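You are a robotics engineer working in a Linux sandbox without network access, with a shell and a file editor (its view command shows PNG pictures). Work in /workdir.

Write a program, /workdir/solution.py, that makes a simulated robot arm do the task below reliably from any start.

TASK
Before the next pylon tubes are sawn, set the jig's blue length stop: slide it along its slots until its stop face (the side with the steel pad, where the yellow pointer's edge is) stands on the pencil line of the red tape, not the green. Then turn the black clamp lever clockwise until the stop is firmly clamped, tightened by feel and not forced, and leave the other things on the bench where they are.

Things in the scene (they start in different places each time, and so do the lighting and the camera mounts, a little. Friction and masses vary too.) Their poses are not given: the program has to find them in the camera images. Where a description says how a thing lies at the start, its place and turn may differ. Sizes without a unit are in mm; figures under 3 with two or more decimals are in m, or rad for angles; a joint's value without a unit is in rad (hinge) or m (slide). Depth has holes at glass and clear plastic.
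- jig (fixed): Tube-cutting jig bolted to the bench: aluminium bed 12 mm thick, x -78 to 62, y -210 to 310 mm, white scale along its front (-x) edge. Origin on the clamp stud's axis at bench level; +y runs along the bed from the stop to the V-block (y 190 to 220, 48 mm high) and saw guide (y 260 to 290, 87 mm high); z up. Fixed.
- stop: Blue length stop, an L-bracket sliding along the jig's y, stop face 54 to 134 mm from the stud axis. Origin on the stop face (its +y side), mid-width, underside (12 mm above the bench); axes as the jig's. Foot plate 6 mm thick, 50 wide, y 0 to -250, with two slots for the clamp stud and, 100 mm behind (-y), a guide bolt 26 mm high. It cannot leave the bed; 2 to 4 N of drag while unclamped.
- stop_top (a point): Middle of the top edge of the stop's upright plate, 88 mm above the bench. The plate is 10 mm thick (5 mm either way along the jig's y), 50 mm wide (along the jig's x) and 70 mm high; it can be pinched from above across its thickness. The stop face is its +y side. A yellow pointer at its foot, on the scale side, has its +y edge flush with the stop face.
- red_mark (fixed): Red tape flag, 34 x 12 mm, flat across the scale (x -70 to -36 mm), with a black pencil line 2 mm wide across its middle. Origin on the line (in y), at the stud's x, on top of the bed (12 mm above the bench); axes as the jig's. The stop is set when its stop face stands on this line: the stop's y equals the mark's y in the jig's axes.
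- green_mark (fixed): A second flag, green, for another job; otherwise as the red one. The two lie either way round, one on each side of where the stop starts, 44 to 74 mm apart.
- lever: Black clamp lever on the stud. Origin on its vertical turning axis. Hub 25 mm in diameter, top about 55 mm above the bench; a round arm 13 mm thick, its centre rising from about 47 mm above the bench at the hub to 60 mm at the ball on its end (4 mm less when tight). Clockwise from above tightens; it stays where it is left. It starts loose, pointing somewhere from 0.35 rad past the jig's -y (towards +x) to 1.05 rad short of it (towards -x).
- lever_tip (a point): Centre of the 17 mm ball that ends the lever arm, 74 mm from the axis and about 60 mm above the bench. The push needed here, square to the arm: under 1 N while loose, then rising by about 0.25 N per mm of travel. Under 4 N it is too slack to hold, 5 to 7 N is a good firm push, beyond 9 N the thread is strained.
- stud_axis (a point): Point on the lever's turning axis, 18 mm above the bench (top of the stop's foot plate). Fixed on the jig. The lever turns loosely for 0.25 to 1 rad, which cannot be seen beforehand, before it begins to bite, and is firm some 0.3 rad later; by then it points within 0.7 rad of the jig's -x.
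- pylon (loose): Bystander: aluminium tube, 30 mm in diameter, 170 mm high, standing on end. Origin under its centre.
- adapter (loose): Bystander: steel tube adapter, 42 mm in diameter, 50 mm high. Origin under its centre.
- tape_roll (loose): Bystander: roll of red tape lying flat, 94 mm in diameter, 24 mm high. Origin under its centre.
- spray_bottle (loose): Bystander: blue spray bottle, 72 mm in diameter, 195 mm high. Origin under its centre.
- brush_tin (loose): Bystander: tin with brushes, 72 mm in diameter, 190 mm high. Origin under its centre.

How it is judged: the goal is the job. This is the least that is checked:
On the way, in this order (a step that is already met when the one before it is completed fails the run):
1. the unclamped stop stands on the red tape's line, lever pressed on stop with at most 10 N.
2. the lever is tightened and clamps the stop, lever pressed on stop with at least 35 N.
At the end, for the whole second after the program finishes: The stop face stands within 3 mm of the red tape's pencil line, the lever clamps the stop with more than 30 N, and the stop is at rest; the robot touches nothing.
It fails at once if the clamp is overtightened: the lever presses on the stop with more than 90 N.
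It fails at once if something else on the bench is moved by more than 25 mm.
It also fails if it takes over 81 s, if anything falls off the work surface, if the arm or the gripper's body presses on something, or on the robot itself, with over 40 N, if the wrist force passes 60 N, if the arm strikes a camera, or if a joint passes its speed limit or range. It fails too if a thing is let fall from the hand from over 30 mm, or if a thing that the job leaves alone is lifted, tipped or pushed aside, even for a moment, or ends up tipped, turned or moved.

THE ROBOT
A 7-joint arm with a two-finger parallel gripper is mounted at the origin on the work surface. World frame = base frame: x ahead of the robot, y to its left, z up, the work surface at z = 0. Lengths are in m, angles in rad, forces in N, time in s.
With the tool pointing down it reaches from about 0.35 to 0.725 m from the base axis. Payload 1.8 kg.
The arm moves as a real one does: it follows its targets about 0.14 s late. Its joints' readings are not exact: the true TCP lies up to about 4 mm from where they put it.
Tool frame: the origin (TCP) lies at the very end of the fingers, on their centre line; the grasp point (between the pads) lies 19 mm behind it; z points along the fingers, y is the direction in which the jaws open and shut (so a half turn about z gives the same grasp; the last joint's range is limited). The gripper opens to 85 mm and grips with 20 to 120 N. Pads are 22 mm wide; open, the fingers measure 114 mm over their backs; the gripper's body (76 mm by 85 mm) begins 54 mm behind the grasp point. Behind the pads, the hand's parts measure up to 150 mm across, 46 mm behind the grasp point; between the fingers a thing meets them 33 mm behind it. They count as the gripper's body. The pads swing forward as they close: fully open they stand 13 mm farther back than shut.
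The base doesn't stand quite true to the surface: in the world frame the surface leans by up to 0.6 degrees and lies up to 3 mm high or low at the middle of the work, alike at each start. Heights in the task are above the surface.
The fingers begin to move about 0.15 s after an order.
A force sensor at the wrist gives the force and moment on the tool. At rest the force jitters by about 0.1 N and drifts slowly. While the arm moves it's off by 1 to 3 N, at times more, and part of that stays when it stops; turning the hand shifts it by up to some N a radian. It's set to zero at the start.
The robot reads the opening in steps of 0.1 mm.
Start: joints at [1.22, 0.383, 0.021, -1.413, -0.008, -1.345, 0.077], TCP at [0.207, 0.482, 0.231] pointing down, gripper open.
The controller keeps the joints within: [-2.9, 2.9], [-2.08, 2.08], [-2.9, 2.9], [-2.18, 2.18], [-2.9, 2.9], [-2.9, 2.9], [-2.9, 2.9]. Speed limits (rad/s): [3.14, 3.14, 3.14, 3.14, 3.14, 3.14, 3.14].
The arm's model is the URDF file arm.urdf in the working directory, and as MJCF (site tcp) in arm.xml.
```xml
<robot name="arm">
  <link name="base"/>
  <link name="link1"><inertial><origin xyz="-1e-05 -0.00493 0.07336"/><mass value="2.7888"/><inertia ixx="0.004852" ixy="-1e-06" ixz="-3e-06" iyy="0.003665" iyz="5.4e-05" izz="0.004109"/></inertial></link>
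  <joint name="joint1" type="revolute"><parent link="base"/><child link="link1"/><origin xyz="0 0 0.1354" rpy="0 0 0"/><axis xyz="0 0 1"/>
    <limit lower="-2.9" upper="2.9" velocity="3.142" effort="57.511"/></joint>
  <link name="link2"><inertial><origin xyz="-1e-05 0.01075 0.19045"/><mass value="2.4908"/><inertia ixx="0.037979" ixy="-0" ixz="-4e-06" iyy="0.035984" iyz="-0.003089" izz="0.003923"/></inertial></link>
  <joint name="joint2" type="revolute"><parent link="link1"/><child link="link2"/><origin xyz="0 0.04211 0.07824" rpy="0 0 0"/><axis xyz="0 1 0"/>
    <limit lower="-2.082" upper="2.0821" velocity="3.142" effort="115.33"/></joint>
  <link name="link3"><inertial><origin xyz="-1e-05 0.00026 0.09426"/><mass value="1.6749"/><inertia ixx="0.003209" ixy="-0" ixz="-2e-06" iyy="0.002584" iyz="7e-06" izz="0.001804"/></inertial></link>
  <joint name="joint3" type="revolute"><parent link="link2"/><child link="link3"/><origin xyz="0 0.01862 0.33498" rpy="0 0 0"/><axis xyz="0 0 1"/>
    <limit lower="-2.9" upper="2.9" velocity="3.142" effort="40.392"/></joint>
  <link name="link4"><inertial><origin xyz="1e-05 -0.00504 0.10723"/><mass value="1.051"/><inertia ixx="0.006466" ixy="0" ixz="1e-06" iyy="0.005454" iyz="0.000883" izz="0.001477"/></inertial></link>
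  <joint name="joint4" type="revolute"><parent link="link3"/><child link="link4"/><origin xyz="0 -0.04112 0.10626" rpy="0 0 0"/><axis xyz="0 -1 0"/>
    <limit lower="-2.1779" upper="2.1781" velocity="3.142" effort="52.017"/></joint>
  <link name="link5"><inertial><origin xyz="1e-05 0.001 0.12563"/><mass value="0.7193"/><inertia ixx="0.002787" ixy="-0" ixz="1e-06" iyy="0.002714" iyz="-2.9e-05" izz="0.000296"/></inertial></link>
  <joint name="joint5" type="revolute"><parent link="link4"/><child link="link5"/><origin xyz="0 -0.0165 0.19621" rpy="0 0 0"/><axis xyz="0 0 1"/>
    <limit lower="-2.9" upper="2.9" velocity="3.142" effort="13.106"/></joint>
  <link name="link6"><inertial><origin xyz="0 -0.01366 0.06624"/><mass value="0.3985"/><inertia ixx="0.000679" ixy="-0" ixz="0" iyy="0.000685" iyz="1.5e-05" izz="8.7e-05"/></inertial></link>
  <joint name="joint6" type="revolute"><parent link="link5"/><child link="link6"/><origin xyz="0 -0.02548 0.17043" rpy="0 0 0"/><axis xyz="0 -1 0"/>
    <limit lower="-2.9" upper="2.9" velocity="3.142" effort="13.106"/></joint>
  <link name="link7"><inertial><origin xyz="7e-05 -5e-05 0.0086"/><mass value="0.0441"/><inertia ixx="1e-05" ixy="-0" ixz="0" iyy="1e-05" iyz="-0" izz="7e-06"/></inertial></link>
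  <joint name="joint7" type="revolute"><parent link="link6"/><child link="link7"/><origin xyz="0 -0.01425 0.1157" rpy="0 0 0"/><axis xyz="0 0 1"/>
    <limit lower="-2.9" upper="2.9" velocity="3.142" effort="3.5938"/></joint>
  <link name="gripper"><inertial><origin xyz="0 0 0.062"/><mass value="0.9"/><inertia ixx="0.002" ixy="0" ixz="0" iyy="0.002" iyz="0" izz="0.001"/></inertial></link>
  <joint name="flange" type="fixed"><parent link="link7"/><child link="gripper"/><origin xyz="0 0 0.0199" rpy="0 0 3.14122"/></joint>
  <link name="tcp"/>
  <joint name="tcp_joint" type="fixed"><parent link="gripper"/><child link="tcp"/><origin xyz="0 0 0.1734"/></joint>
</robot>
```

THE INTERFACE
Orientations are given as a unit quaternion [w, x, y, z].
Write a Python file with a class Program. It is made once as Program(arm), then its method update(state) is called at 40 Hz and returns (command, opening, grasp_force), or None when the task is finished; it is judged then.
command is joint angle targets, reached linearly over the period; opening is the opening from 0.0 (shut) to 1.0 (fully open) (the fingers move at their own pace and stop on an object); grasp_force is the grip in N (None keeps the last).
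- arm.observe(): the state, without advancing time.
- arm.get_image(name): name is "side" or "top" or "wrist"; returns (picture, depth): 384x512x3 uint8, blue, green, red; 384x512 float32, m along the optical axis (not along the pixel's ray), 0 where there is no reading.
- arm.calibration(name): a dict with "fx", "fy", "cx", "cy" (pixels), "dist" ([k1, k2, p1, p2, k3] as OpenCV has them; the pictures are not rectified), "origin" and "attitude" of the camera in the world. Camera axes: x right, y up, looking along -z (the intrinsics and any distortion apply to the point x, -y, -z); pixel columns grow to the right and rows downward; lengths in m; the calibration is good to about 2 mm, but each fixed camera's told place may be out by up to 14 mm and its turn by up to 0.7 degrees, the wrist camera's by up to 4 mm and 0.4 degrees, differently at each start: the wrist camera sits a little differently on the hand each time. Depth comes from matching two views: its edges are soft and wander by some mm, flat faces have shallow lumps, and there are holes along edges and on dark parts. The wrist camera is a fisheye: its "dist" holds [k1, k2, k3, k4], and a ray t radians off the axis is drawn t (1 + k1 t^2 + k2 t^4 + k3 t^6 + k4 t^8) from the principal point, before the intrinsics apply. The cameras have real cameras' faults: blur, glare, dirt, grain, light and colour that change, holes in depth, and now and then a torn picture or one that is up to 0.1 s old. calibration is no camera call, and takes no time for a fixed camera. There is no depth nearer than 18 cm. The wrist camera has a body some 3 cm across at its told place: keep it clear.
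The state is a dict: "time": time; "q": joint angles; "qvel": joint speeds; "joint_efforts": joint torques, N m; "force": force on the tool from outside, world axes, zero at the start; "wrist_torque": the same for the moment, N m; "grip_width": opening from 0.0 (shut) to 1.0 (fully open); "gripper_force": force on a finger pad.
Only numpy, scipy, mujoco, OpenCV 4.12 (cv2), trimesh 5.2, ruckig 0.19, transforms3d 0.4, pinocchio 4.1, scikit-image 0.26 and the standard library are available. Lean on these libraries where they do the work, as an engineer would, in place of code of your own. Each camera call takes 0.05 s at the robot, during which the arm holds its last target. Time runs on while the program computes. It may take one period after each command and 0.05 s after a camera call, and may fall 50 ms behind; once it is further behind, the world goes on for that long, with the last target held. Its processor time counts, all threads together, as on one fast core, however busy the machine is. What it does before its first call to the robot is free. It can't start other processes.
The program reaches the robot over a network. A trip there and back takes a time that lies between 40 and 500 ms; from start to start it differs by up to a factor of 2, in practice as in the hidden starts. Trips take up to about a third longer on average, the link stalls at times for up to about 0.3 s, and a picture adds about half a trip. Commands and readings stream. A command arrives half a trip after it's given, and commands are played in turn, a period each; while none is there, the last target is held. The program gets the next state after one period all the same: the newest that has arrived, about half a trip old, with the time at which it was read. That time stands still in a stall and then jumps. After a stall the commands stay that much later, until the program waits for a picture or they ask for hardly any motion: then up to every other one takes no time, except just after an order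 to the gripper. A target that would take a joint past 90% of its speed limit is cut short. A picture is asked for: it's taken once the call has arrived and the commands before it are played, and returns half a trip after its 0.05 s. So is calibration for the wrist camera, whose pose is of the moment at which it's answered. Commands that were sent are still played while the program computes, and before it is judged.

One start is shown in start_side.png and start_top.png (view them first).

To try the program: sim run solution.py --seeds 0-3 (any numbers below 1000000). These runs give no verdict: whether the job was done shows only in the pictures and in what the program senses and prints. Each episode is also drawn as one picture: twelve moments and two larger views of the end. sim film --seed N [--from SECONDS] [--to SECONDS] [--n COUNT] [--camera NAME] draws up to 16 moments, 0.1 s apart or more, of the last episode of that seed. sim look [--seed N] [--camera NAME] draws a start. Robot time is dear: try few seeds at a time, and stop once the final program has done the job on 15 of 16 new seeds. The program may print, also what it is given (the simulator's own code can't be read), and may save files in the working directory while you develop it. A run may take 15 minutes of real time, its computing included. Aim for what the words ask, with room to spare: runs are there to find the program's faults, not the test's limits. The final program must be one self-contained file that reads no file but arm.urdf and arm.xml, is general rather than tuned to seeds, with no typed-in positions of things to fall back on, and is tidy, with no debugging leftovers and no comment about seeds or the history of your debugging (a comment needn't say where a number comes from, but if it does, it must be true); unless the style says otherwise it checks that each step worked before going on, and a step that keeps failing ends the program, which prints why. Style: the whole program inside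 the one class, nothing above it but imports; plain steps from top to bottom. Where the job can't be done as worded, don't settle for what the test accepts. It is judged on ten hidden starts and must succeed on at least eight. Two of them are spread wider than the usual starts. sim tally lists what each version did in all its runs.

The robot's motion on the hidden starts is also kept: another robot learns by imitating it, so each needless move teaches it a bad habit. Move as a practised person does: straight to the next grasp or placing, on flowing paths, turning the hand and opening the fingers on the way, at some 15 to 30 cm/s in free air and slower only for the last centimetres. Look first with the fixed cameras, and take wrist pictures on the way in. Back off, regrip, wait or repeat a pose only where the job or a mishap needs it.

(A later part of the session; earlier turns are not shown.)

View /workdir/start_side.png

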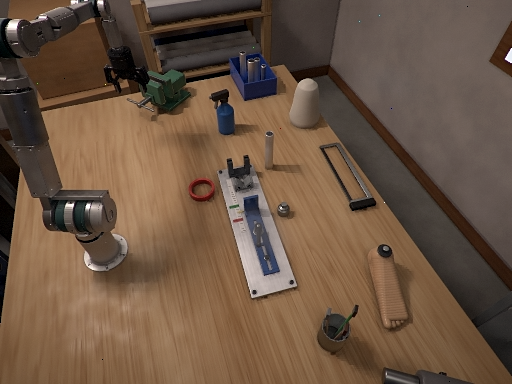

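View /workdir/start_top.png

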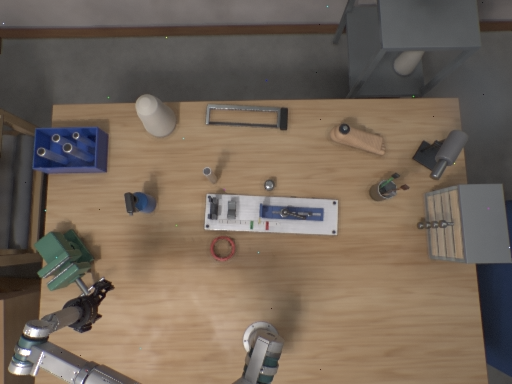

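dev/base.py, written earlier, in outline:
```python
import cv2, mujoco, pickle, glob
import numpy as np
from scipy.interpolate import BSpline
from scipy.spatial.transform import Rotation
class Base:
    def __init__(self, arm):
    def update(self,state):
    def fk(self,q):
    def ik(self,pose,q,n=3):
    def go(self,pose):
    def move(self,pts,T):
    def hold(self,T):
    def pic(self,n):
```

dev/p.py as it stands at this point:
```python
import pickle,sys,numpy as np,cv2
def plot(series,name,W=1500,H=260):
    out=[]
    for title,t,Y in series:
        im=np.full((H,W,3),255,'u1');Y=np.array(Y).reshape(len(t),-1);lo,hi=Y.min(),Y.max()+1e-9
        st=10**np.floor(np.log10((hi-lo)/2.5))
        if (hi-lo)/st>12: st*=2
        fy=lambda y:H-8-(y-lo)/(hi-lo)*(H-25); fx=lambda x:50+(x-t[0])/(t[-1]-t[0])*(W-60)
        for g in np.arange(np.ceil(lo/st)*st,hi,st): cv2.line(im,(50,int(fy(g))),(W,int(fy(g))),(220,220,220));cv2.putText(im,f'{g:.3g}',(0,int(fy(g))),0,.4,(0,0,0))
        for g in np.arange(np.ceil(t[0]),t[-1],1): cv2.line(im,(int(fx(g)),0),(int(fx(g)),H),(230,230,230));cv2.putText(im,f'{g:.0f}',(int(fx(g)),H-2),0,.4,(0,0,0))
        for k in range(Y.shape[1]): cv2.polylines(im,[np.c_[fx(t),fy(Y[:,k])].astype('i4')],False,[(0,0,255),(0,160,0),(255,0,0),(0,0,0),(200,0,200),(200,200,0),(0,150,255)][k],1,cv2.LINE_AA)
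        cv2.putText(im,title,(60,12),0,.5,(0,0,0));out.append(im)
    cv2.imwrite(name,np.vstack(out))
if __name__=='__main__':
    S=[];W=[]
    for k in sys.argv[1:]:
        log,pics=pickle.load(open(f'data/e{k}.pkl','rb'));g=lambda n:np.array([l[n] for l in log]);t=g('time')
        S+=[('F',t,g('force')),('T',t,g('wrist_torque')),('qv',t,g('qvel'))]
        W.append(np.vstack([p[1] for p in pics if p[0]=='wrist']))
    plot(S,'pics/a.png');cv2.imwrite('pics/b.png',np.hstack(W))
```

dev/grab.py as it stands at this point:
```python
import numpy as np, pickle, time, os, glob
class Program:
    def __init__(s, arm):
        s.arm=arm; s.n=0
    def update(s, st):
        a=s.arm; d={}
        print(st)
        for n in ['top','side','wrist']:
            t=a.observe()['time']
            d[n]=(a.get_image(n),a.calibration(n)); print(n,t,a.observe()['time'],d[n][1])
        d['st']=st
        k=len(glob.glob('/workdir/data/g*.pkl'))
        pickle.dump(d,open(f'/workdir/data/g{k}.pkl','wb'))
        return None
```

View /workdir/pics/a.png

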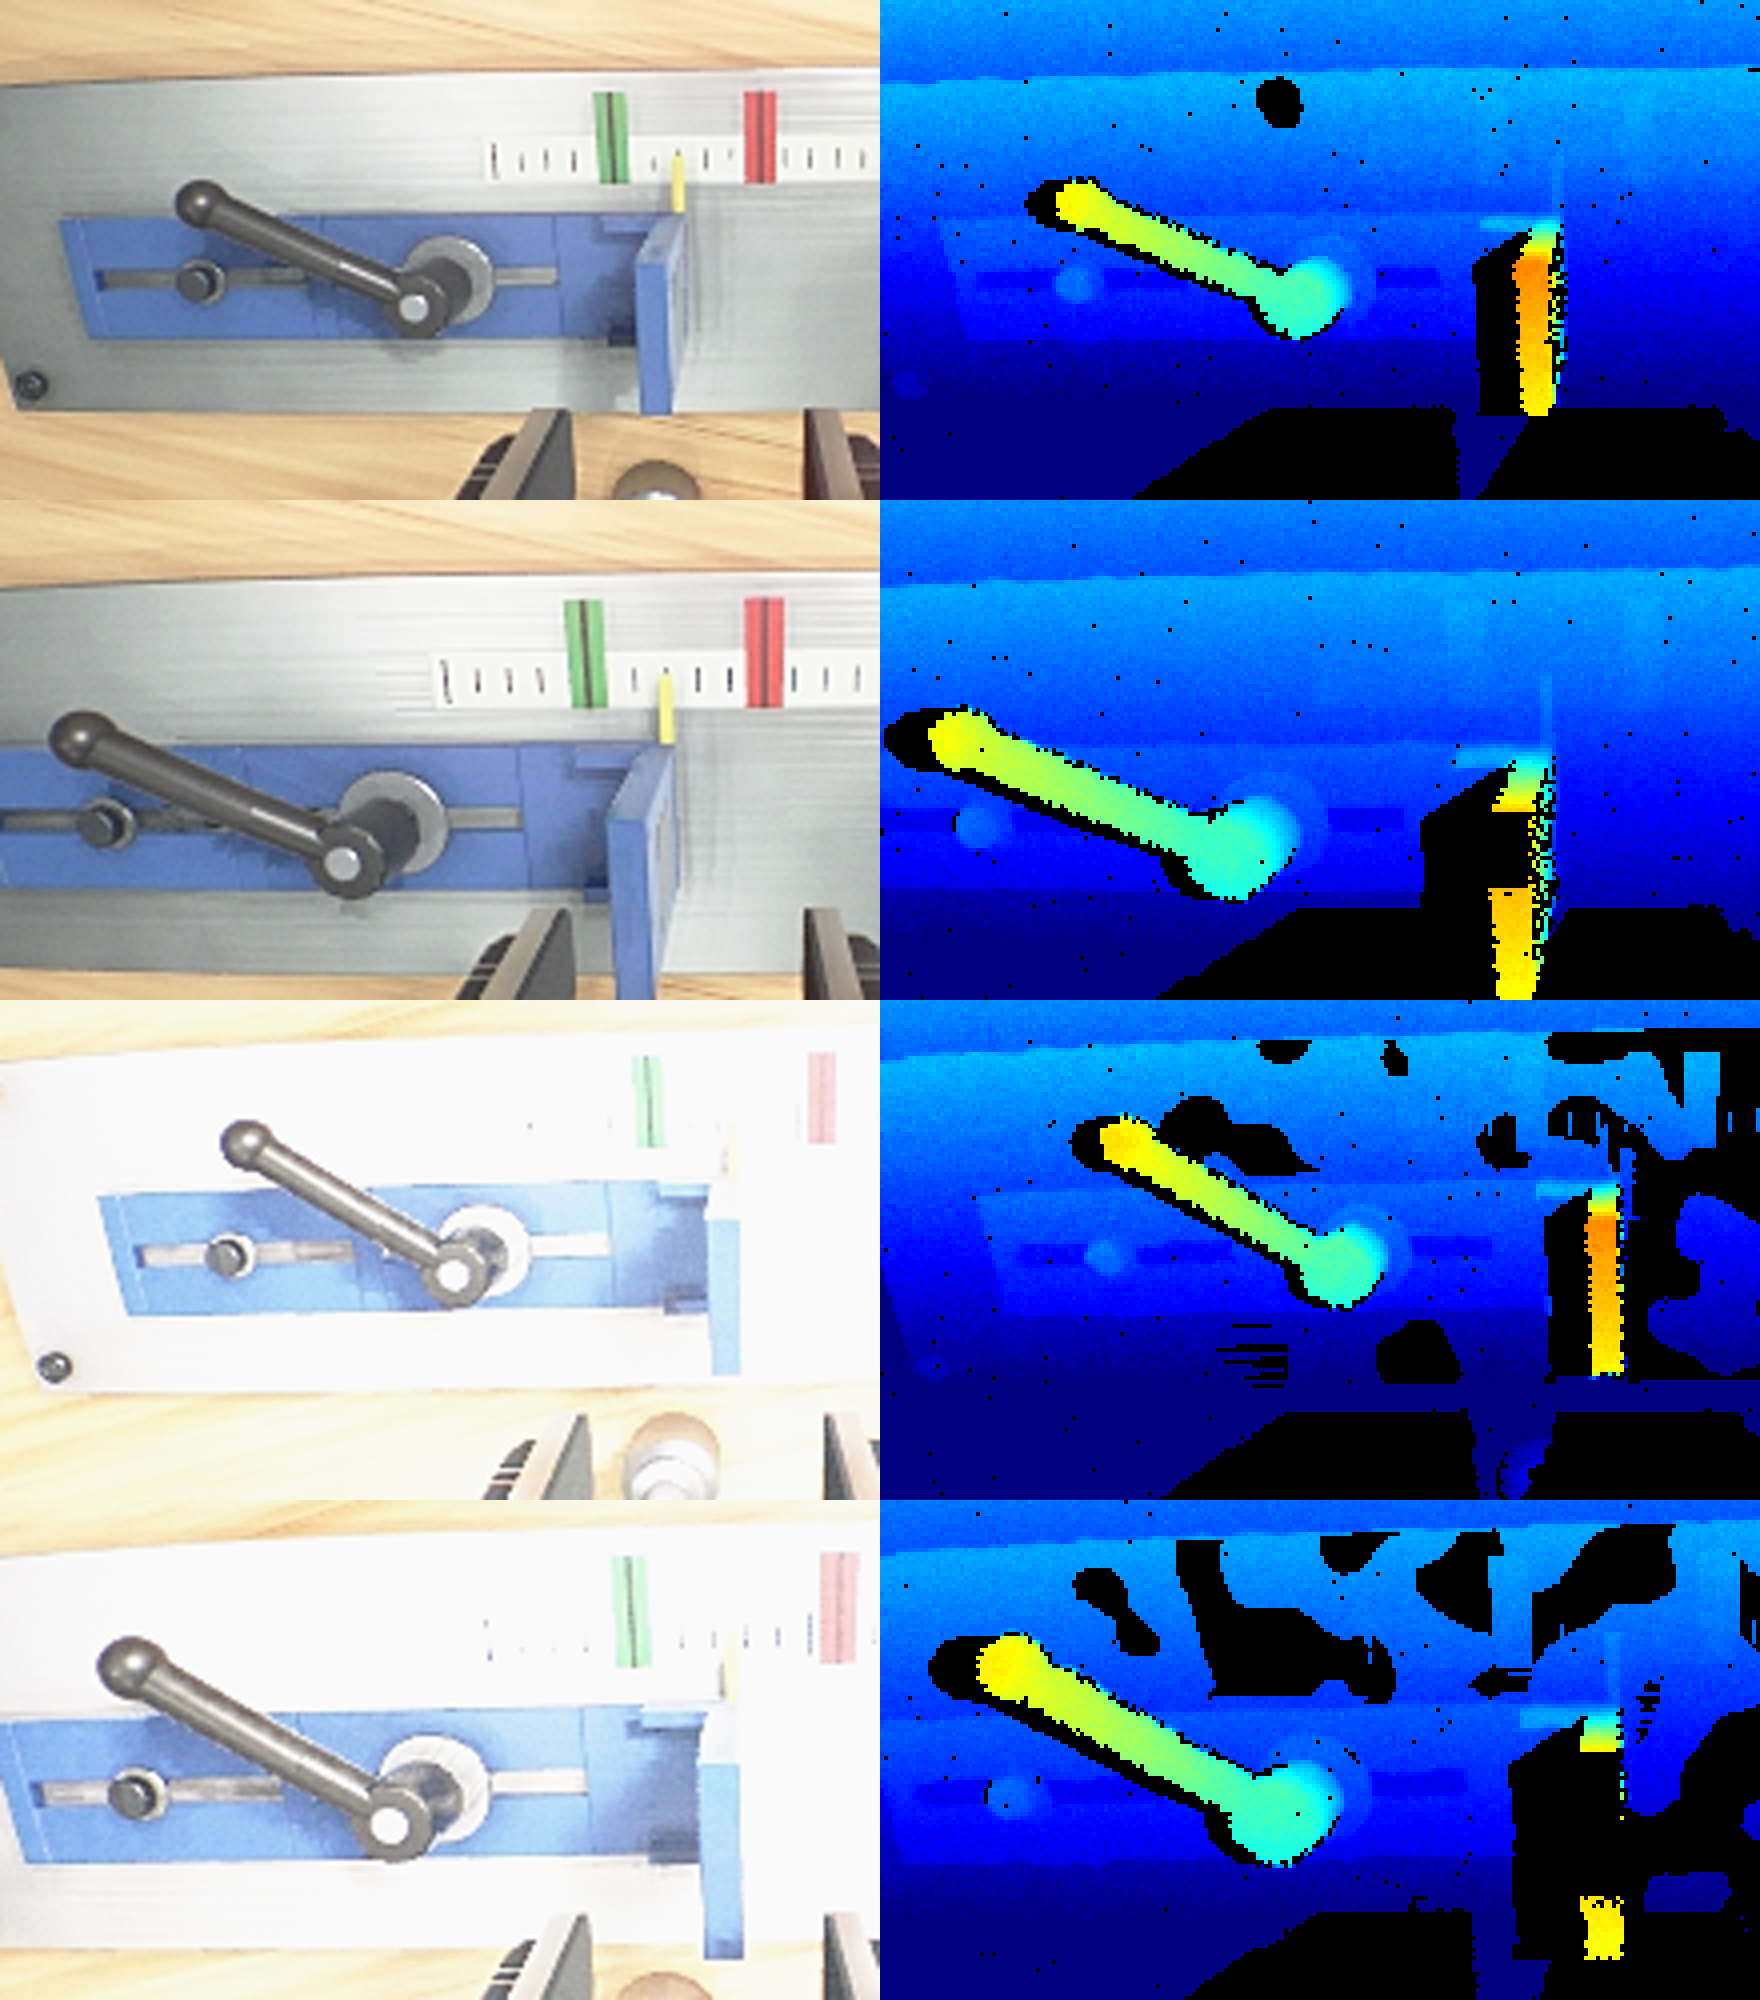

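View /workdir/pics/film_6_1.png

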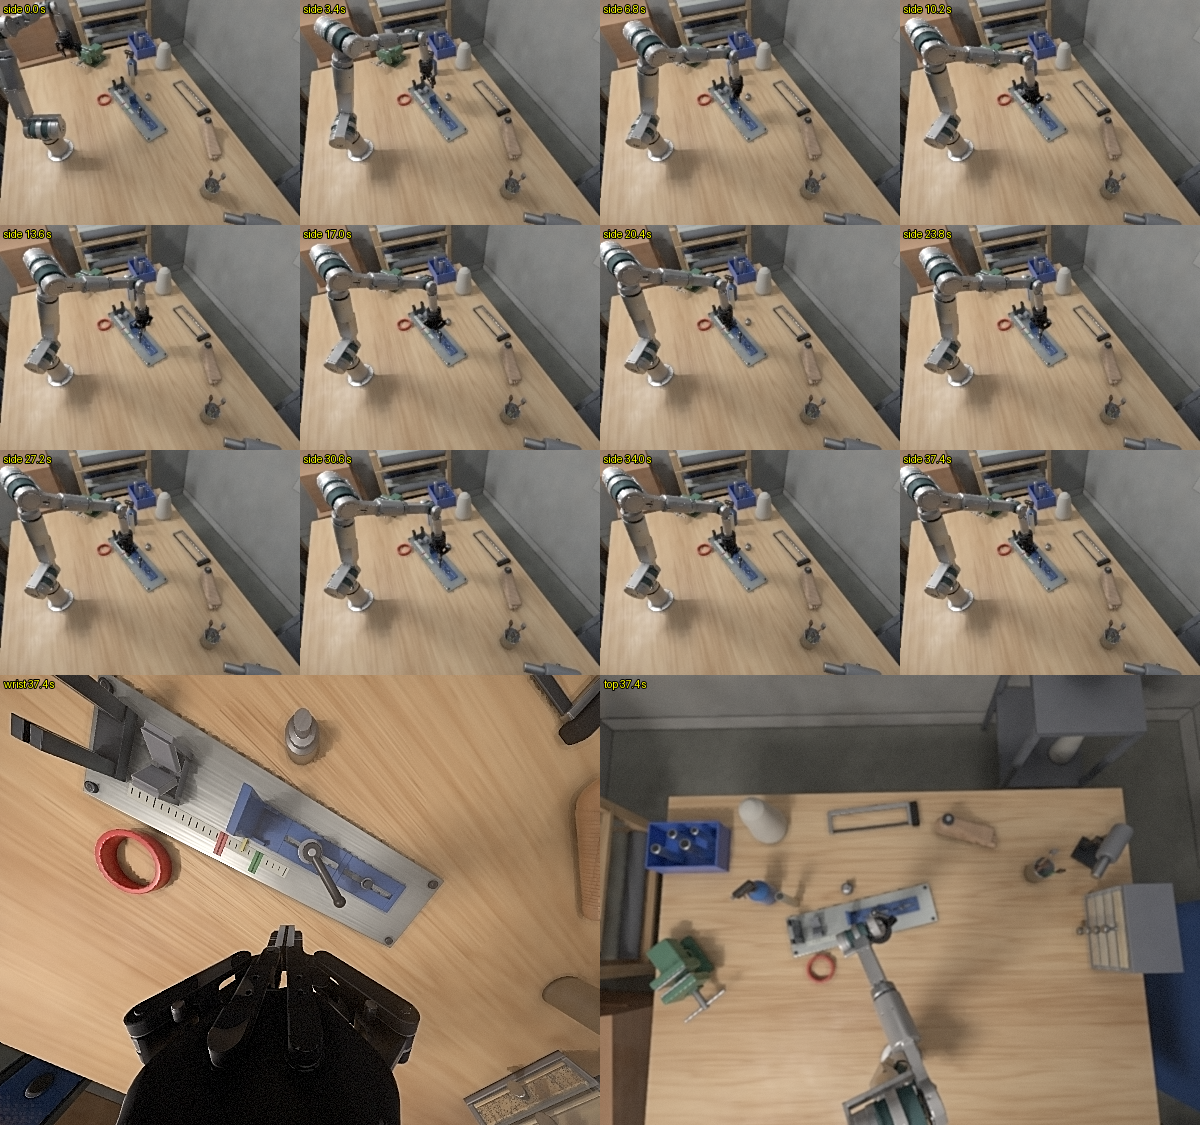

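```bash
cd /workdir; cat > dev/t.py <<'E'
import sys;sys.path.insert(0,'dev')
from base import *; from p import plot
np.set_printoptions(precision=4,suppress=True)
class B(Base):
    def run(s): yield
b=B(None);S=[]
for k in range(2):
    log,pics=pickle.load(open(f'data/e{k}.pkl','rb'));g=lambda n:np.array([l[n] for l in log]);t=g('time')
    S+=[('dq',t,np.clip(g('q')-g('cmd'),-.02,.02)),('dp',t,np.clip([1e3*(b.fk(l['q'])[0]-b.fk(l['cmd'])[0]) for l in log],-6,6))]
    for n,im,dp,c,st,_ in pics[1:]:
        Rc=Rotation.from_quat(c['attitude'],scalar_first=True).as_matrix()@np.diag([1,-1,-1])
        K=np.array([[c['fx'],0,c['cx']],[0,c['fy'],c['cy']],[0,0,1]])
        uv=np.dstack(np.meshgrid(np.arange(512.),np.arange(384.)))
        r=cv2.fisheye.undistortPoints(uv.reshape(-1,1,2),K,c['dist']).reshape(384,512,2)
        P=(np.dstack([r,np.ones((384,512))])*dp[...,None])@Rc.T+c['origin']
        ok=(dp>0)&(abs(P[...,2])<.007)&(np.linalg.norm(P[...,:2]-c['origin'][:2],axis=2)<.3)
        Q=P[ok];A=np.c_[Q[:,:2]-c['origin'][:2],np.ones(len(Q))];w=np.ones(len(Q),bool)
        for i in range(4):
            co=np.linalg.lstsq(A[w],Q[w,2],rcond=None)[0];e=Q[:,2]-A@co;w=abs(e)<.004
        p,R=b.fk(st['q'])
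        print(co,e[w].std(),R.T@(c['origin']-p))
plot(S,'pics/a.png')
E
python dev/t.py
```

View /workdir/pics/a.png

```text
[0.0016 0.0005 0.0005] 0.0009902364306932265 [ 0.0769  0.0083 -0.1438]
[0.0017 0.0005 0.0007] 0.0009862882591881005 [ 0.077   0.0083 -0.1438]
[0.0014 0.0008 0.0008] 0.0008791512366364885 [ 0.077   0.0083 -0.1438]
[-0.0016 -0.002   0.0006] 0.0008870473390435024 [ 0.0769  0.0083 -0.1438]
[-0.0031  0.0006  0.0005] 0.0009080869476479865 [ 0.0769  0.0083 -0.1438]
[-0.0009 -0.0065  0.0015] 0.0009946384061165943 [ 0.0769  0.0083 -0.1438]
[-0.0005 -0.0065  0.0018] 0.0009910383088777743 [ 0.077   0.0083 -0.1438]
[-0.0009 -0.0061  0.0018] 0.0008851701906366205 [ 0.0769  0.0083 -0.1438]
[-0.0065 -0.0015  0.0019] 0.0008931907666718849 [ 0.0769  0.0083 -0.1438]
[-0.0037  0.0037  0.0019] 0.0009039881876943316 [ 0.0769  0.0083 -0.1438]
```

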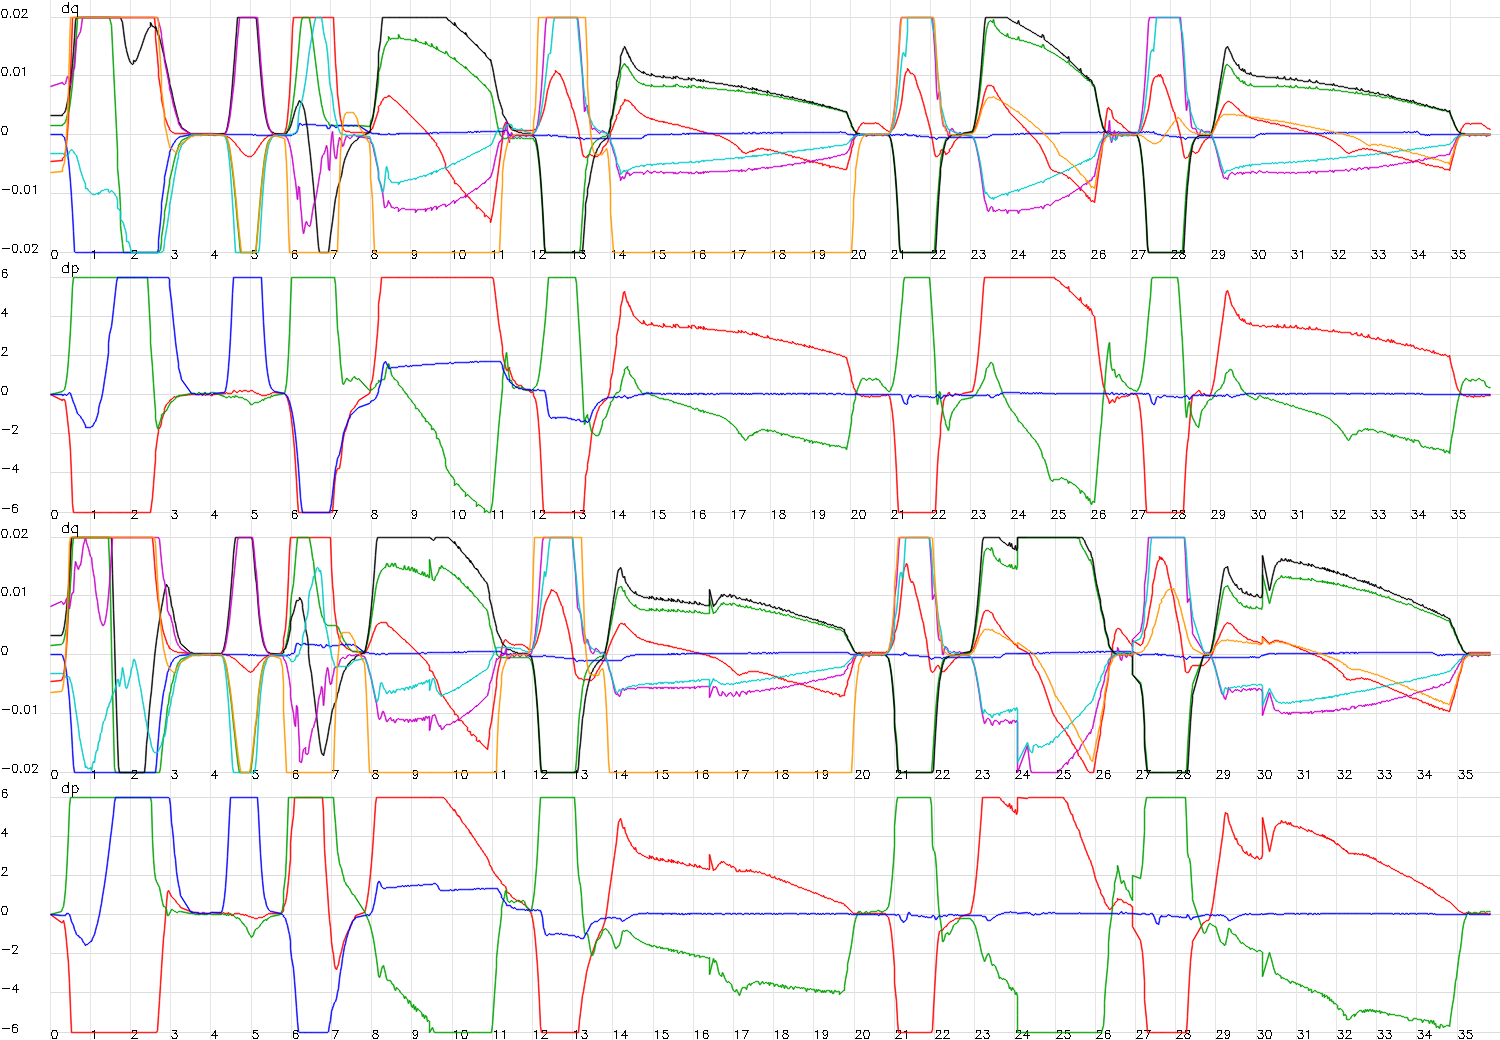

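```bash
cd /workdir; cat > solution.py <<'E'
from types import SimpleNamespace

import cv2
import mujoco
import numpy as np
import ruckig
from scipy.interpolate import BSpline
from scipy.ndimage import gaussian_filter1d
from scipy.optimize import least_squares
from scipy.spatial.transform import Rotation


class Program:
    """Sets the jig's length stop on the red line, then tightens the clamp lever by feel.

    The hand always points down. A hand pose is [x, y, z, yaw, swivel] in the world: yaw is the
    direction from the fingers to the wrist camera, swivel is joint 3, which swings the elbow.
    Steps that take time are generators that yield once per control period.
    """

    PERIOD = 0.025

    # The jig, in its own frame (m).
    BED_TOP = 0.012
    FOOT_TOP = 0.018
    PLATE_TOP = 0.088
    PLATE_HALF = 0.005
    FACE_MIDWAY = 0.094
    LEVER_LENGTH = 0.074

    # The hand's work (m, N).
    LOOK_HEIGHT = 0.150
    PINCH_HEIGHT = 0.068
    CROSS_HEIGHT = 0.125
    PUSH_HEIGHT = 0.045
    PUSH_OFFSET = 0.016      # ball centre to the centre line of the shut fingers
    PUSH_GAP = 0.013         # room left behind the ball on the way down
    JAW_SPAN = 0.085
    JAW_READY = 0.036
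    GRIP = 30.0
    FIRM = 6.0
    BITE_RATE = 250.0        # rise of the push per m of the ball's travel
    BUMP = 15.0
    ON_LINE = 0.001

    def __init__(self, arm):
        cv2.setNumThreads(1)
        self.arm = arm
        self.model = mujoco.MjModel.from_xml_path("arm.xml")
        self.data = mujoco.MjData(self.model)
        self.templates = [(yaw, self.jig_template(yaw)) for yaw in np.arange(-np.pi, np.pi, 0.05)]
        self.jaws = self.JAW_SPAN
        self.steps = self.job()

    def update(self, state):
        self.state = state
        try:
            next(self.steps)
        except StopIteration:
            return None
        except RuntimeError as reason:
            print(f"Stopped: {reason}")
            return None
        return self.q, self.jaws / self.JAW_SPAN, self.GRIP

    # ------------------------------------------------------------------ the job

    def job(self):
        self.q = self.state["q"].copy()
        self.pose = self.hand_pose(self.q)
        self.find_jig()
        yield from self.come_over_stop()
        yield from self.survey()
        yield from self.pinch_stop()
        yield from self.slide_stop()
        yield from self.go_behind_lever()
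        yield from self.tighten()
        yield from self.withdraw()

    def find_jig(self):
        """Places the jig roughly, from a fixed camera."""
        for camera in ("top", "side", "top"):
            if self.match_jig(self.look(camera)):
                return
        raise RuntimeError("the fixed cameras do not show the jig")

    def come_over_stop(self):
        """Arcs over the bystanders to above the stop, the wrist camera on the scale side."""
        self.swivel = 0.0
        start = self.pose
        over = self.at(0, self.FACE_MIDWAY - self.PLATE_HALF, self.LOOK_HEIGHT, np.pi)
        self.swivel = over[4] = self.swivel_for(self.at(0, 0.05, self.PINCH_HEIGHT, np.pi))
        high = over.copy()
        high[2] = start[2] + 0.015
        self.jaws = self.JAW_READY
        if not (yield from self.move([high, over])):
            raise RuntimeError("the hand bumped into something on the way to the jig")

    def survey(self):
        """Places the jig, the lever and the stop exactly, from the wrist camera."""
        for attempt in range(4):
            view = self.look("wrist")
            if self.measure_jig(view):
                self.line = self.red_line(view)
                print("survey", self.origin, self.yaw, self.lever, self.face, self.line, self.pointer_edge(view, self.face))
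                return
            yield from self.move([self.pose + [0.012, 0, 0.004, 0, 0]])
        raise RuntimeError("the wrist camera does not show the stop and the lever")

    def pinch_stop(self):
        """Comes down astride the upright plate and shuts the fingers on it."""
        y = self.face - self.PLATE_HALF
        reached = yield from self.move([self.at(0, y, self.CROSS_HEIGHT, np.pi), self.at(0, y, 0.1, np.pi),
                                        self.at(0, y, self.PINCH_HEIGHT, np.pi)], speed=0.16)
        self.jaws = 0.0
        for _ in range(40):
            yield
        print("pinched", reached, self.state["grip_width"] * self.JAW_SPAN, self.state["gripper_force"])

    def slide_stop(self):
        for attempt in range(4):
            view = self.look("wrist")
            held = self.in_jig(self.pose[:3])[1] + self.PLATE_HALF
            line, face = self.red_line(view), self.pointer_edge(view, held)
            print("slide", held, line, face)
            if abs(line - face) < self.ON_LINE:
                return
            yield from self.move([self.at(0, held - self.PLATE_HALF + line - face, self.PINCH_HEIGHT, np.pi)], speed=0.06, accel=0.25)
            yield from self.settle()

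    def go_behind_lever(self):
        self.jaws = self.JAW_READY
        while self.state["grip_width"] * self.JAW_SPAN < 0.02:
            yield
        self.angle = self.lever + self.PUSH_GAP / self.LEVER_LENGTH
        up = self.pose.copy()
        up[2] += self.CROSS_HEIGHT - self.PINCH_HEIGHT
        for _ in self.move([up, self.behind_ball(self.angle, self.CROSS_HEIGHT), self.behind_ball(self.angle, self.PUSH_HEIGHT)]):
            if self.in_jig(self.pose[:3])[2] > self.PLATE_TOP + 0.008:
                self.jaws = 0.0
            yield

    def tighten(self):
        zero = []
        for _ in range(12):
            yield
            zero.append(self.state["force"])
        zero = np.mean(zero[4:], axis=0)
        speed, felt = 0.0, []
        for _ in range(400):
            angle = self.hand_pose(self.state["q"])[3] - self.yaw - np.pi
            angle = self.angle + self.wrap(angle - self.angle)
            ahead = np.array([np.sin(angle + self.yaw), -np.cos(angle + self.yaw), 0])
            felt.append((angle, -(self.state["force"] - zero) @ ahead))
            angle, push = np.mean(felt[-5:], axis=0)
            if push > self.FIRM - 0.3 or self.angle < -np.pi - 0.9:
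                break
            left = (self.FIRM + 0.3 - push) / self.BITE_RATE - (angle - self.angle) * self.LEVER_LENGTH
            speed = np.clip(2.5 * left, 0, min(0.045, speed + 0.2 * self.PERIOD))
            self.angle -= speed * self.PERIOD / self.LEVER_LENGTH
            self.aim(self.behind_ball(self.angle, self.PUSH_HEIGHT))
            yield
        print("tight", push, angle)
        for _ in range(20):
            yield

    def withdraw(self):
        back = self.angle + 0.15
        yield from self.move([self.behind_ball(back, self.PUSH_HEIGHT), self.behind_ball(back, self.CROSS_HEIGHT)])
        self.look("wrist")

    # ------------------------------------------------------------------ moving

    def at(self, x, y, z, yaw):
        """The hand pose for a place and a turn given in the jig's frame."""
        return np.r_[self.origin + self.axes @ [x, y, z], self.yaw + yaw, self.swivel]

    def behind_ball(self, angle, z):
        """The hand pose at which the back of a finger meets the ball of a lever at this angle."""
        x, y, _ = self.turn(angle) @ [self.LEVER_LENGTH, self.PUSH_OFFSET, 0]
        return self.at(x, y, z, angle + np.pi)

    def move(self, corners, speed=0.28, accel=0.6):
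        """Flows past the corners to the last of them. Returns False if the hand is stopped by a bump."""
        points = np.array([self.pose, *corners])
        degree = min(2, len(corners))
        knots = np.r_[[0] * degree, np.linspace(0, 1, len(points) - degree + 1), [1] * degree]
        curve = BSpline(knots, points, degree)
        marks = np.linspace(0, 1, 400)
        strides = np.diff(curve(marks), axis=0) * [1, 1, 1, 0.13, 0]
        way = np.r_[0, np.cumsum(np.linalg.norm(strides, axis=1))]
        request, timing = ruckig.InputParameter(1), ruckig.Trajectory(1)
        request.current_position, request.target_position = [0.0], [way[-1]]
        request.max_velocity, request.max_acceleration, request.max_jerk = [speed], [accel], [5 * accel]
        ruckig.Ruckig(1).calculate(request, timing)
        start_force = self.state["force"]
        for t in np.arange(0, timing.duration, self.PERIOD) + self.PERIOD:
            if np.linalg.norm(self.state["force"] - start_force) > self.BUMP:
                return False
            self.aim(curve(np.interp(timing.at_time(min(t, timing.duration))[0][0], way, marks)))
            yield
        return True

    def settle(self):
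        """Lets the arm catch up with its target."""
        for _ in range(24):
            if np.linalg.norm(self.hand_pose(self.state["q"])[:3] - self.pose[:3]) < 0.001:
                return
            yield

    def aim(self, pose):
        self.pose, self.q = pose, self.solve(pose, self.q)

    def swivel_for(self, pose):
        """The least elbow swing that keeps the last joint inside its range at this pose."""
        q = self.q
        for waypoint in np.linspace(self.pose, pose, 12):
            q = self.solve(waypoint, q)
        for swivel in np.arange(0, 1.7, 0.05):
            q = self.solve(np.r_[pose[:4], swivel], q)
            if abs(q[6]) < 2.74:
                return swivel
        raise RuntimeError("the jig is turned beyond the wrist's range")

    def solve(self, pose, q):
        """Joint angles near q for a hand pose."""
        q, free, jacobian = q.copy(), [0, 1, 3, 4, 5, 6], np.zeros((6, 7))
        q[2] = pose[4]
        wanted = self.turn(pose[3]) * [1, -1, -1]
        for _ in range(3):
            place, axes = self.tool(q)
            mujoco.mj_comPos(self.model, self.data)
            mujoco.mj_jacSite(self.model, self.data, jacobian[:3], jacobian[3:], 0)
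            error = np.r_[pose[:3] - place, Rotation.from_matrix(wanted @ axes.T).as_rotvec()]
            q[free] += np.linalg.solve(jacobian[:, free], error)
        return q

    def tool(self, q):
        self.data.qpos[:] = q
        mujoco.mj_kinematics(self.model, self.data)
        return self.data.site_xpos[0].copy(), self.data.site_xmat[0].reshape(3, 3).copy()

    def hand_pose(self, q):
        place, axes = self.tool(q)
        return np.r_[place, np.arctan2(axes[1, 0], axes[0, 0]), q[2]]

    # ------------------------------------------------------------------ seeing

    def look(self, camera):
        picture, depth = self.arm.get_image(camera)
        told = self.arm.calibration(camera)
        return SimpleNamespace(
            picture=picture.astype(np.float32), depth=depth, origin=np.array(told["origin"]),
            axes=Rotation.from_quat(told["attitude"], scalar_first=True).as_matrix() * [1, -1, -1],
            matrix=np.array([[told["fx"], 0, told["cx"]], [0, told["fy"], told["cy"]], [0, 0, 1]]),
            dist=np.array(told["dist"], float), lens=cv2.fisheye if camera == "wrist" else cv2)

    def plan_view(self, view, xs, ys, z):
        """Blue, green and red on an even grid (rows xs, columns ys) at height z in the jig's frame."""
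        corner = self.origin + self.axes @ [xs[0], ys[0], z] - view.origin
        to_ray = view.axes.T @ np.c_[self.axes[:, 1] * (ys[1] - ys[0]), self.axes[:, 0] * (xs[1] - xs[0]), corner]
        maps = view.lens.initUndistortRectifyMap(view.matrix, view.dist, np.linalg.inv(to_ray), np.eye(3),
                                                 (len(ys), len(xs)), cv2.CV_32FC1)
        return cv2.split(cv2.remap(view.picture, *maps, cv2.INTER_LINEAR, borderMode=cv2.BORDER_REPLICATE))

    def cloud(self, view):
        """The wrist camera's depth readings as points in the world."""
        rows, columns = np.nonzero(view.depth[:280] > 0)
        pixels = np.c_[columns, rows].astype(float)
        rays = cv2.fisheye.undistortPoints(pixels[:, None], view.matrix, view.dist)[:, 0]
        return (np.c_[rays, np.ones(len(rays))] * view.depth[rows, columns, None]) @ view.axes.T + view.origin

    def jig_template(self, yaw):
        """How blue the jig looks from above, centred on its bed: bench 0, bed 1, stop 2."""
        fine = np.arange(-0.32, 0.3201, 0.002)
        u, v = np.meshgrid(fine, fine, indexing="ij")
        x, y = np.cos(yaw) * u + np.sin(yaw) * v, np.cos(yaw) * v - np.sin(yaw) * u + 0.05
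        bed = (x > -0.078) & (x < 0.062) & (y > -0.21) & (y < 0.31)
        stop = (abs(x) < 0.025) & (y < self.FACE_MIDWAY) & (y > self.FACE_MIDWAY - 0.25)
        return cv2.blur(bed.astype(np.float32) + stop, (3, 3))[::4, ::4]

    def match_jig(self, view):
        """Sets the jig's frame to the best match of its template anywhere on the bench."""
        self.set_frame(np.zeros(3), 0.0)
        xs, ys = np.arange(-0.1, 1.1, 0.008), np.arange(-0.8, 0.8, 0.008)
        blue, _, red = self.plan_view(view, xs, ys, self.BED_TOP)
        blueness = np.log((blue + 8) / (red + 8))
        matches = []
        for yaw, template in self.templates:
            _, score, _, (column, row) = cv2.minMaxLoc(cv2.matchTemplate(blueness, template, cv2.TM_CCOEFF_NORMED))
            matches.append((score, yaw, xs[row + len(template) // 2], ys[column + len(template) // 2]))
        score, yaw, x, y = max(matches)
        self.set_frame(np.array([x, y, 0]) - self.turn(yaw) @ [0, 0.05, 0], yaw)
        print("match", score, self.origin, yaw)
        return score > 0.4

    def measure_jig(self, view):
        """Refines the jig's frame and finds the lever's angle and the stop face. False if it can't."""
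        world = self.cloud(view)

        # Level the frame on the bench around the bed.
        points = self.in_jig(world)
        bench = points[(abs(points[:, 0] + 0.008) > 0.095) & (abs(points[:, 0]) < 0.22)
                       & (abs(points[:, 1] - 0.05) < 0.25) & (abs(points[:, 2]) < 0.012)][::5]
        if len(bench) < 300:
            return False
        rows = np.c_[bench[:, :2], np.ones(len(bench))]
        *slope, height = least_squares(lambda c: rows @ c - bench[:, 2], np.zeros(3), loss="cauchy", f_scale=0.001).x
        up = self.axes @ [-slope[0], -slope[1], 1]
        self.set_frame(self.origin + height * self.axes[:, 2], self.yaw, up)

        # Square it to the long edges of the blue foot.
        xs, ys = np.arange(-0.07, 0.07, 0.0005), np.arange(-0.13, 0.05, 0.002)
        blue, _, red = self.plan_view(view, xs, ys, self.FOOT_TOP)
        rise = gaussian_filter1d(blue - red, 2, axis=0, order=1)
        edges = rise[:-100] - rise[100:]
        fits = []
        for skew in np.arange(-0.08, 0.08, 0.002):
            shear = np.array([[1, 0, 0], [-skew * 4, 1, -skew * ys[0] / 0.0005]])
            profile = cv2.warpAffine(edges, shear, edges.shape[::-1], flags=cv2.INTER_LINEAR | cv2.WARP_INVERSE_MAP).mean(axis=1)
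            fits.append((profile.max(), skew, xs[profile.argmax() + 50]))
        contrast, skew, x = max(fits)
        self.set_frame(self.origin + x * self.axes[:, 0], self.yaw + skew, up)

        # The plate and the lever are all that stand high on this part of the bed.
        points = self.in_jig(world)
        x, y, z = points.T
        top = points[(abs(x) < 0.035) & (y > 0.02) & (y < 0.17) & (abs(z - self.PLATE_TOP) < 0.005)]
        if len(top) < 60:
            return False
        middle = np.median(top[:, 1])
        lever = points[(x > -0.09) & (x < 0.05) & (y > -0.12) & (y < middle - 0.025) & (z > 0.04) & (z < 0.075)]
        if len(lever) < 200:
            return False
        hub_y = np.percentile(lever[:, 1], 98) - 0.011
        mean = lever.mean(axis=0)
        fit = least_squares(self.lever_misfit, [0, hub_y, np.arctan2(mean[1] - hub_y, mean[0])],
                            args=(lever,), loss="cauchy", f_scale=0.0015)
        hub_x, hub_y, self.lever = fit.x
        self.set_frame(self.origin + hub_y * self.axes[:, 1], self.yaw, up)
        self.face = middle - hub_y + self.PLATE_HALF
        print("measure", np.round([contrast, skew, hub_x, hub_y, np.median(abs(fit.fun)), np.median(top[:, 0]), np.median(top[:, 2]), len(top), len(lever)], 4))
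        return abs(hub_x) < 0.006 and np.median(abs(fit.fun)) < 0.002 and 0.048 < self.face < 0.14

    def lever_misfit(self, guess, points):
        """Distances of points from the surface of a lever with this hub place and angle."""
        along, across, z = ((points - [guess[0], guess[1], 0]) @ self.turn(guess[2])).T
        hub = np.maximum(np.hypot(along, across) - 0.0125, z - 0.055)
        share = np.clip(along / self.LEVER_LENGTH, 0, 1)
        arm = np.linalg.norm([along - share * self.LEVER_LENGTH, across, z - 0.047 - 0.013 * share], axis=0) - 0.0065
        ball = np.linalg.norm([along - self.LEVER_LENGTH, across, z - 0.060], axis=0) - 0.0085
        return np.min([hub, arm, ball], axis=0)

    def red_line(self, view):
        """The y of the pencil line, which is the middle of the red flag."""
        ys = np.arange(0.03, 0.16, 0.00025)
        blue, green, red = self.plan_view(view, np.arange(-0.067, -0.051, 0.001), ys, self.BED_TOP)
        return self.stripe(np.median(red - green, axis=0), ys, 0.012)

    def pointer_edge(self, view, near):
        """The y of the yellow pointer's edge, which is the stop face."""
        ys = near + np.arange(-0.018, 0.014, 0.00025)
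        blue, green, red = self.plan_view(view, np.arange(-0.042, -0.027, 0.001), ys, 0.016)
        middle = self.stripe(np.median(np.minimum(red, green) - blue, axis=0), ys, 0.004)
        return middle + 0.002

    def stripe(self, profile, ys, width):
        """The middle of the bright stripe of this width in a profile, or None if there is none."""
        span = round(width / (ys[1] - ys[0]))
        rise = gaussian_filter1d(profile, 4, order=1)
        edges = rise[:-span] - rise[span:]
        best = edges.argmax()
        print("   stripe", width, rise[best], -rise[best + span])
        return ys[best] + width / 2

    # ------------------------------------------------------------------ frames

    def set_frame(self, origin, yaw, up=(0, 0, 1)):
        z = np.array(up) / np.linalg.norm(up)
        y = np.cross(z, self.turn(yaw)[:, 0])
        y /= np.linalg.norm(y)
        self.origin, self.yaw, self.axes = origin, yaw, np.c_[np.cross(y, z), y, z]

    def in_jig(self, points):
        return (points - self.origin) @ self.axes

    @staticmethod
    def turn(angle):
        c, s = np.cos(angle), np.sin(angle)
        return np.array([[c, -s, 0], [s, c, 0], [0, 0, 1]])

    @staticmethod
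    def wrap(angle):
        return (angle + np.pi) % (2 * np.pi) - np.pi
E
cat > dev/wrap.txt <<'E'

import pickle as _pk, time as _t
_P=Program
class Program(_P):
    def __init__(s,arm):
        _P.__init__(s,arm); s._log=[]; s._views=[]
    def _step(s):
        g=s.steps.gi_yieldfrom
        return g.__name__ if g is not None else ''
    def look(s,camera):
        v=_P.look(s,camera); d=dict(vars(v)); d['lens']=camera; d['picture']=v.picture.astype('u1')
        d['frame']=(getattr(s,'origin',None),getattr(s,'yaw',None),getattr(s,'axes',None)); d['pose']=s.pose.copy(); d['time']=s.state['time']; s._views.append(d); return v
    def update(s,state):
        r=_P.update(s,state)
        if r is None:
            k='%s_%d_%d'%('TAG',round(s.origin[0]*1e3),round(s.origin[1]*1e3))
            _pk.dump((s._log,s._views,(s.origin,s.yaw,s.axes)),open(f'/workdir/data/{k}.pkl','wb')); print('saved',k)
        else: s._log.append(dict(state,cmd=r[0].copy(),pose=s.pose.copy(),jaws=r[1],step=s._step()))
        return r
E
cat > dev/go.sh <<'E'
cd /workdir; (cat solution.py; sed "s/TAG/$1/" dev/wrap.txt) > dev/logged.py; sim run dev/logged.py --seeds $2
E
cat > dev/off.py <<'E'
import sys,time;sys.path[:0]=['.','dev']
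from solution import *; import pickle
class A:
    def get_image(s,n): return s.im,s.dp
    def calibration(s,n): return s.c
a=A();P=Program(a)
for k in range(4):
    d=pickle.load(open(f'data/g{k}.pkl','rb'))
    for n in ['top','side']:
        (a.im,a.dp),a.c=d[n];t=time.time();P.match_jig(P.look(n));print(time.time()-t)
for k in range(2):
    log,pics=pickle.load(open(f'data/e{k}.pkl','rb'))
    for i in (1,2):
        n,a.im,a.dp,a.c,st,_=pics[0];P.match_jig(P.look(n))
        n,a.im,a.dp,a.c,st,_=pics[i];v=P.look(n);t=time.time();print(P.measure_jig(v),time.time()-t,P.origin,P.yaw,P.lever,P.face,P.red_line(v),P.pointer_edge(v,P.face))
E
python dev/off.py
```

```text
match 0.9415144324302673 [ 0.50403753 -0.12054791  0.        ] -0.24159265358980342
0.09424233436584473
match 0.837116003036499 [ 0.48803753 -0.12054791  0.        ] -0.24159265358980342
0.08812427520751953
match 0.9349651336669922 [0.4863451  0.10308192 0.        ] 0.20840734641019498
0.08809900283813477
match 0.8425909876823425 [0.4943451  0.07908192 0.        ] 0.20840734641019498
0.08559632301330566
match 0.9340580701828003 [ 0.48691871 -0.04191474  0.        ] 0.058407346410195515
0.0970308780670166
match 0.7921707034111023 [ 0.49491871 -0.03391474  0.        ] 0.058407346410195515
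0.08421993255615234
match 0.9483808875083923 [ 0.49047887 -0.18508511  0.        ] -0.1915926535898036
0.08820271492004395
match 0.8837363719940186 [ 0.49047887 -0.16908511  0.        ] -0.1915926535898036
0.08890223503112793
match 0.9349651336669922 [0.4863451  0.10308192 0.        ] 0.20840734641019498
measure [ 1.25318e+01  1.60000e-02  2.00000e-04 -2.30000e-02  7.00000e-04
 -2.70000e-03  8.77000e-02  2.90000e+02  7.82000e+02]
   stripe 0.012 7.1719356 7.277482
   stripe 0.004 5.3687 5.436755
True 0.06799817085266113 [0.50124131 0.08275193 0.00056162] 0.22440734641019505 -2.1135580985663203 0.0928698383614878 0.12150000000000008 0.09236983836148781
match 0.9349651336669922 [0.4863451  0.10308192 0.        ] 0.20840734641019498
measure [ 1.28058e+01  1.60000e-02  1.00000e-04 -2.32000e-02  6.00000e-04
 -2.30000e-03  8.79000e-02  3.04000e+02  7.82000e+02]
   stripe 0.012 7.2536955 7.6053934
   stripe 0.004 5.4257655 5.434243
True 0.05050969123840332 [0.50129477 0.08251775 0.00078929] 0.22440734641019505 -2.1142591879246853 0.0931080473772383 0.12175000000000008 0.09235804737723831
match 0.9415144324302673 [ 0.50403753 -0.12054791  0.        ] -0.24159265358980342
measure [ 1.64933e+01  0.00000e+00  1.20000e-03 -1.60000e-03  7.00000e-04
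 -2.10000e-03  8.79000e-02  2.86000e+02  8.20000e+02]
   stripe 0.012 1.4482819 1.7294036
   stripe 0.004 0.9977365 0.98939246
True 0.06085085868835449 [ 0.50122078 -0.12152995  0.00210939] -0.24159265358980336 -2.248197971658912 0.09698492302581667 0.1282500000000001 0.09648492302581668
match 0.9415144324302673 [ 0.50403753 -0.12054791  0.        ] -0.24159265358980342
measure [ 1.68209e+01  0.00000e+00  9.00000e-04 -1.90000e-03  7.00000e-04
 -1.40000e-03  8.79000e-02  2.85000e+02  8.31000e+02]
   stripe 0.012 1.3928027 1.7057978
   stripe 0.004 1.105932 1.1057096
True 0.04925537109375 [ 0.50165224 -0.12186878  0.00248357] -0.24159265358980336 -2.252132741221489 0.09742539209295638 0.1285000000000001 0.09667539209295639
```

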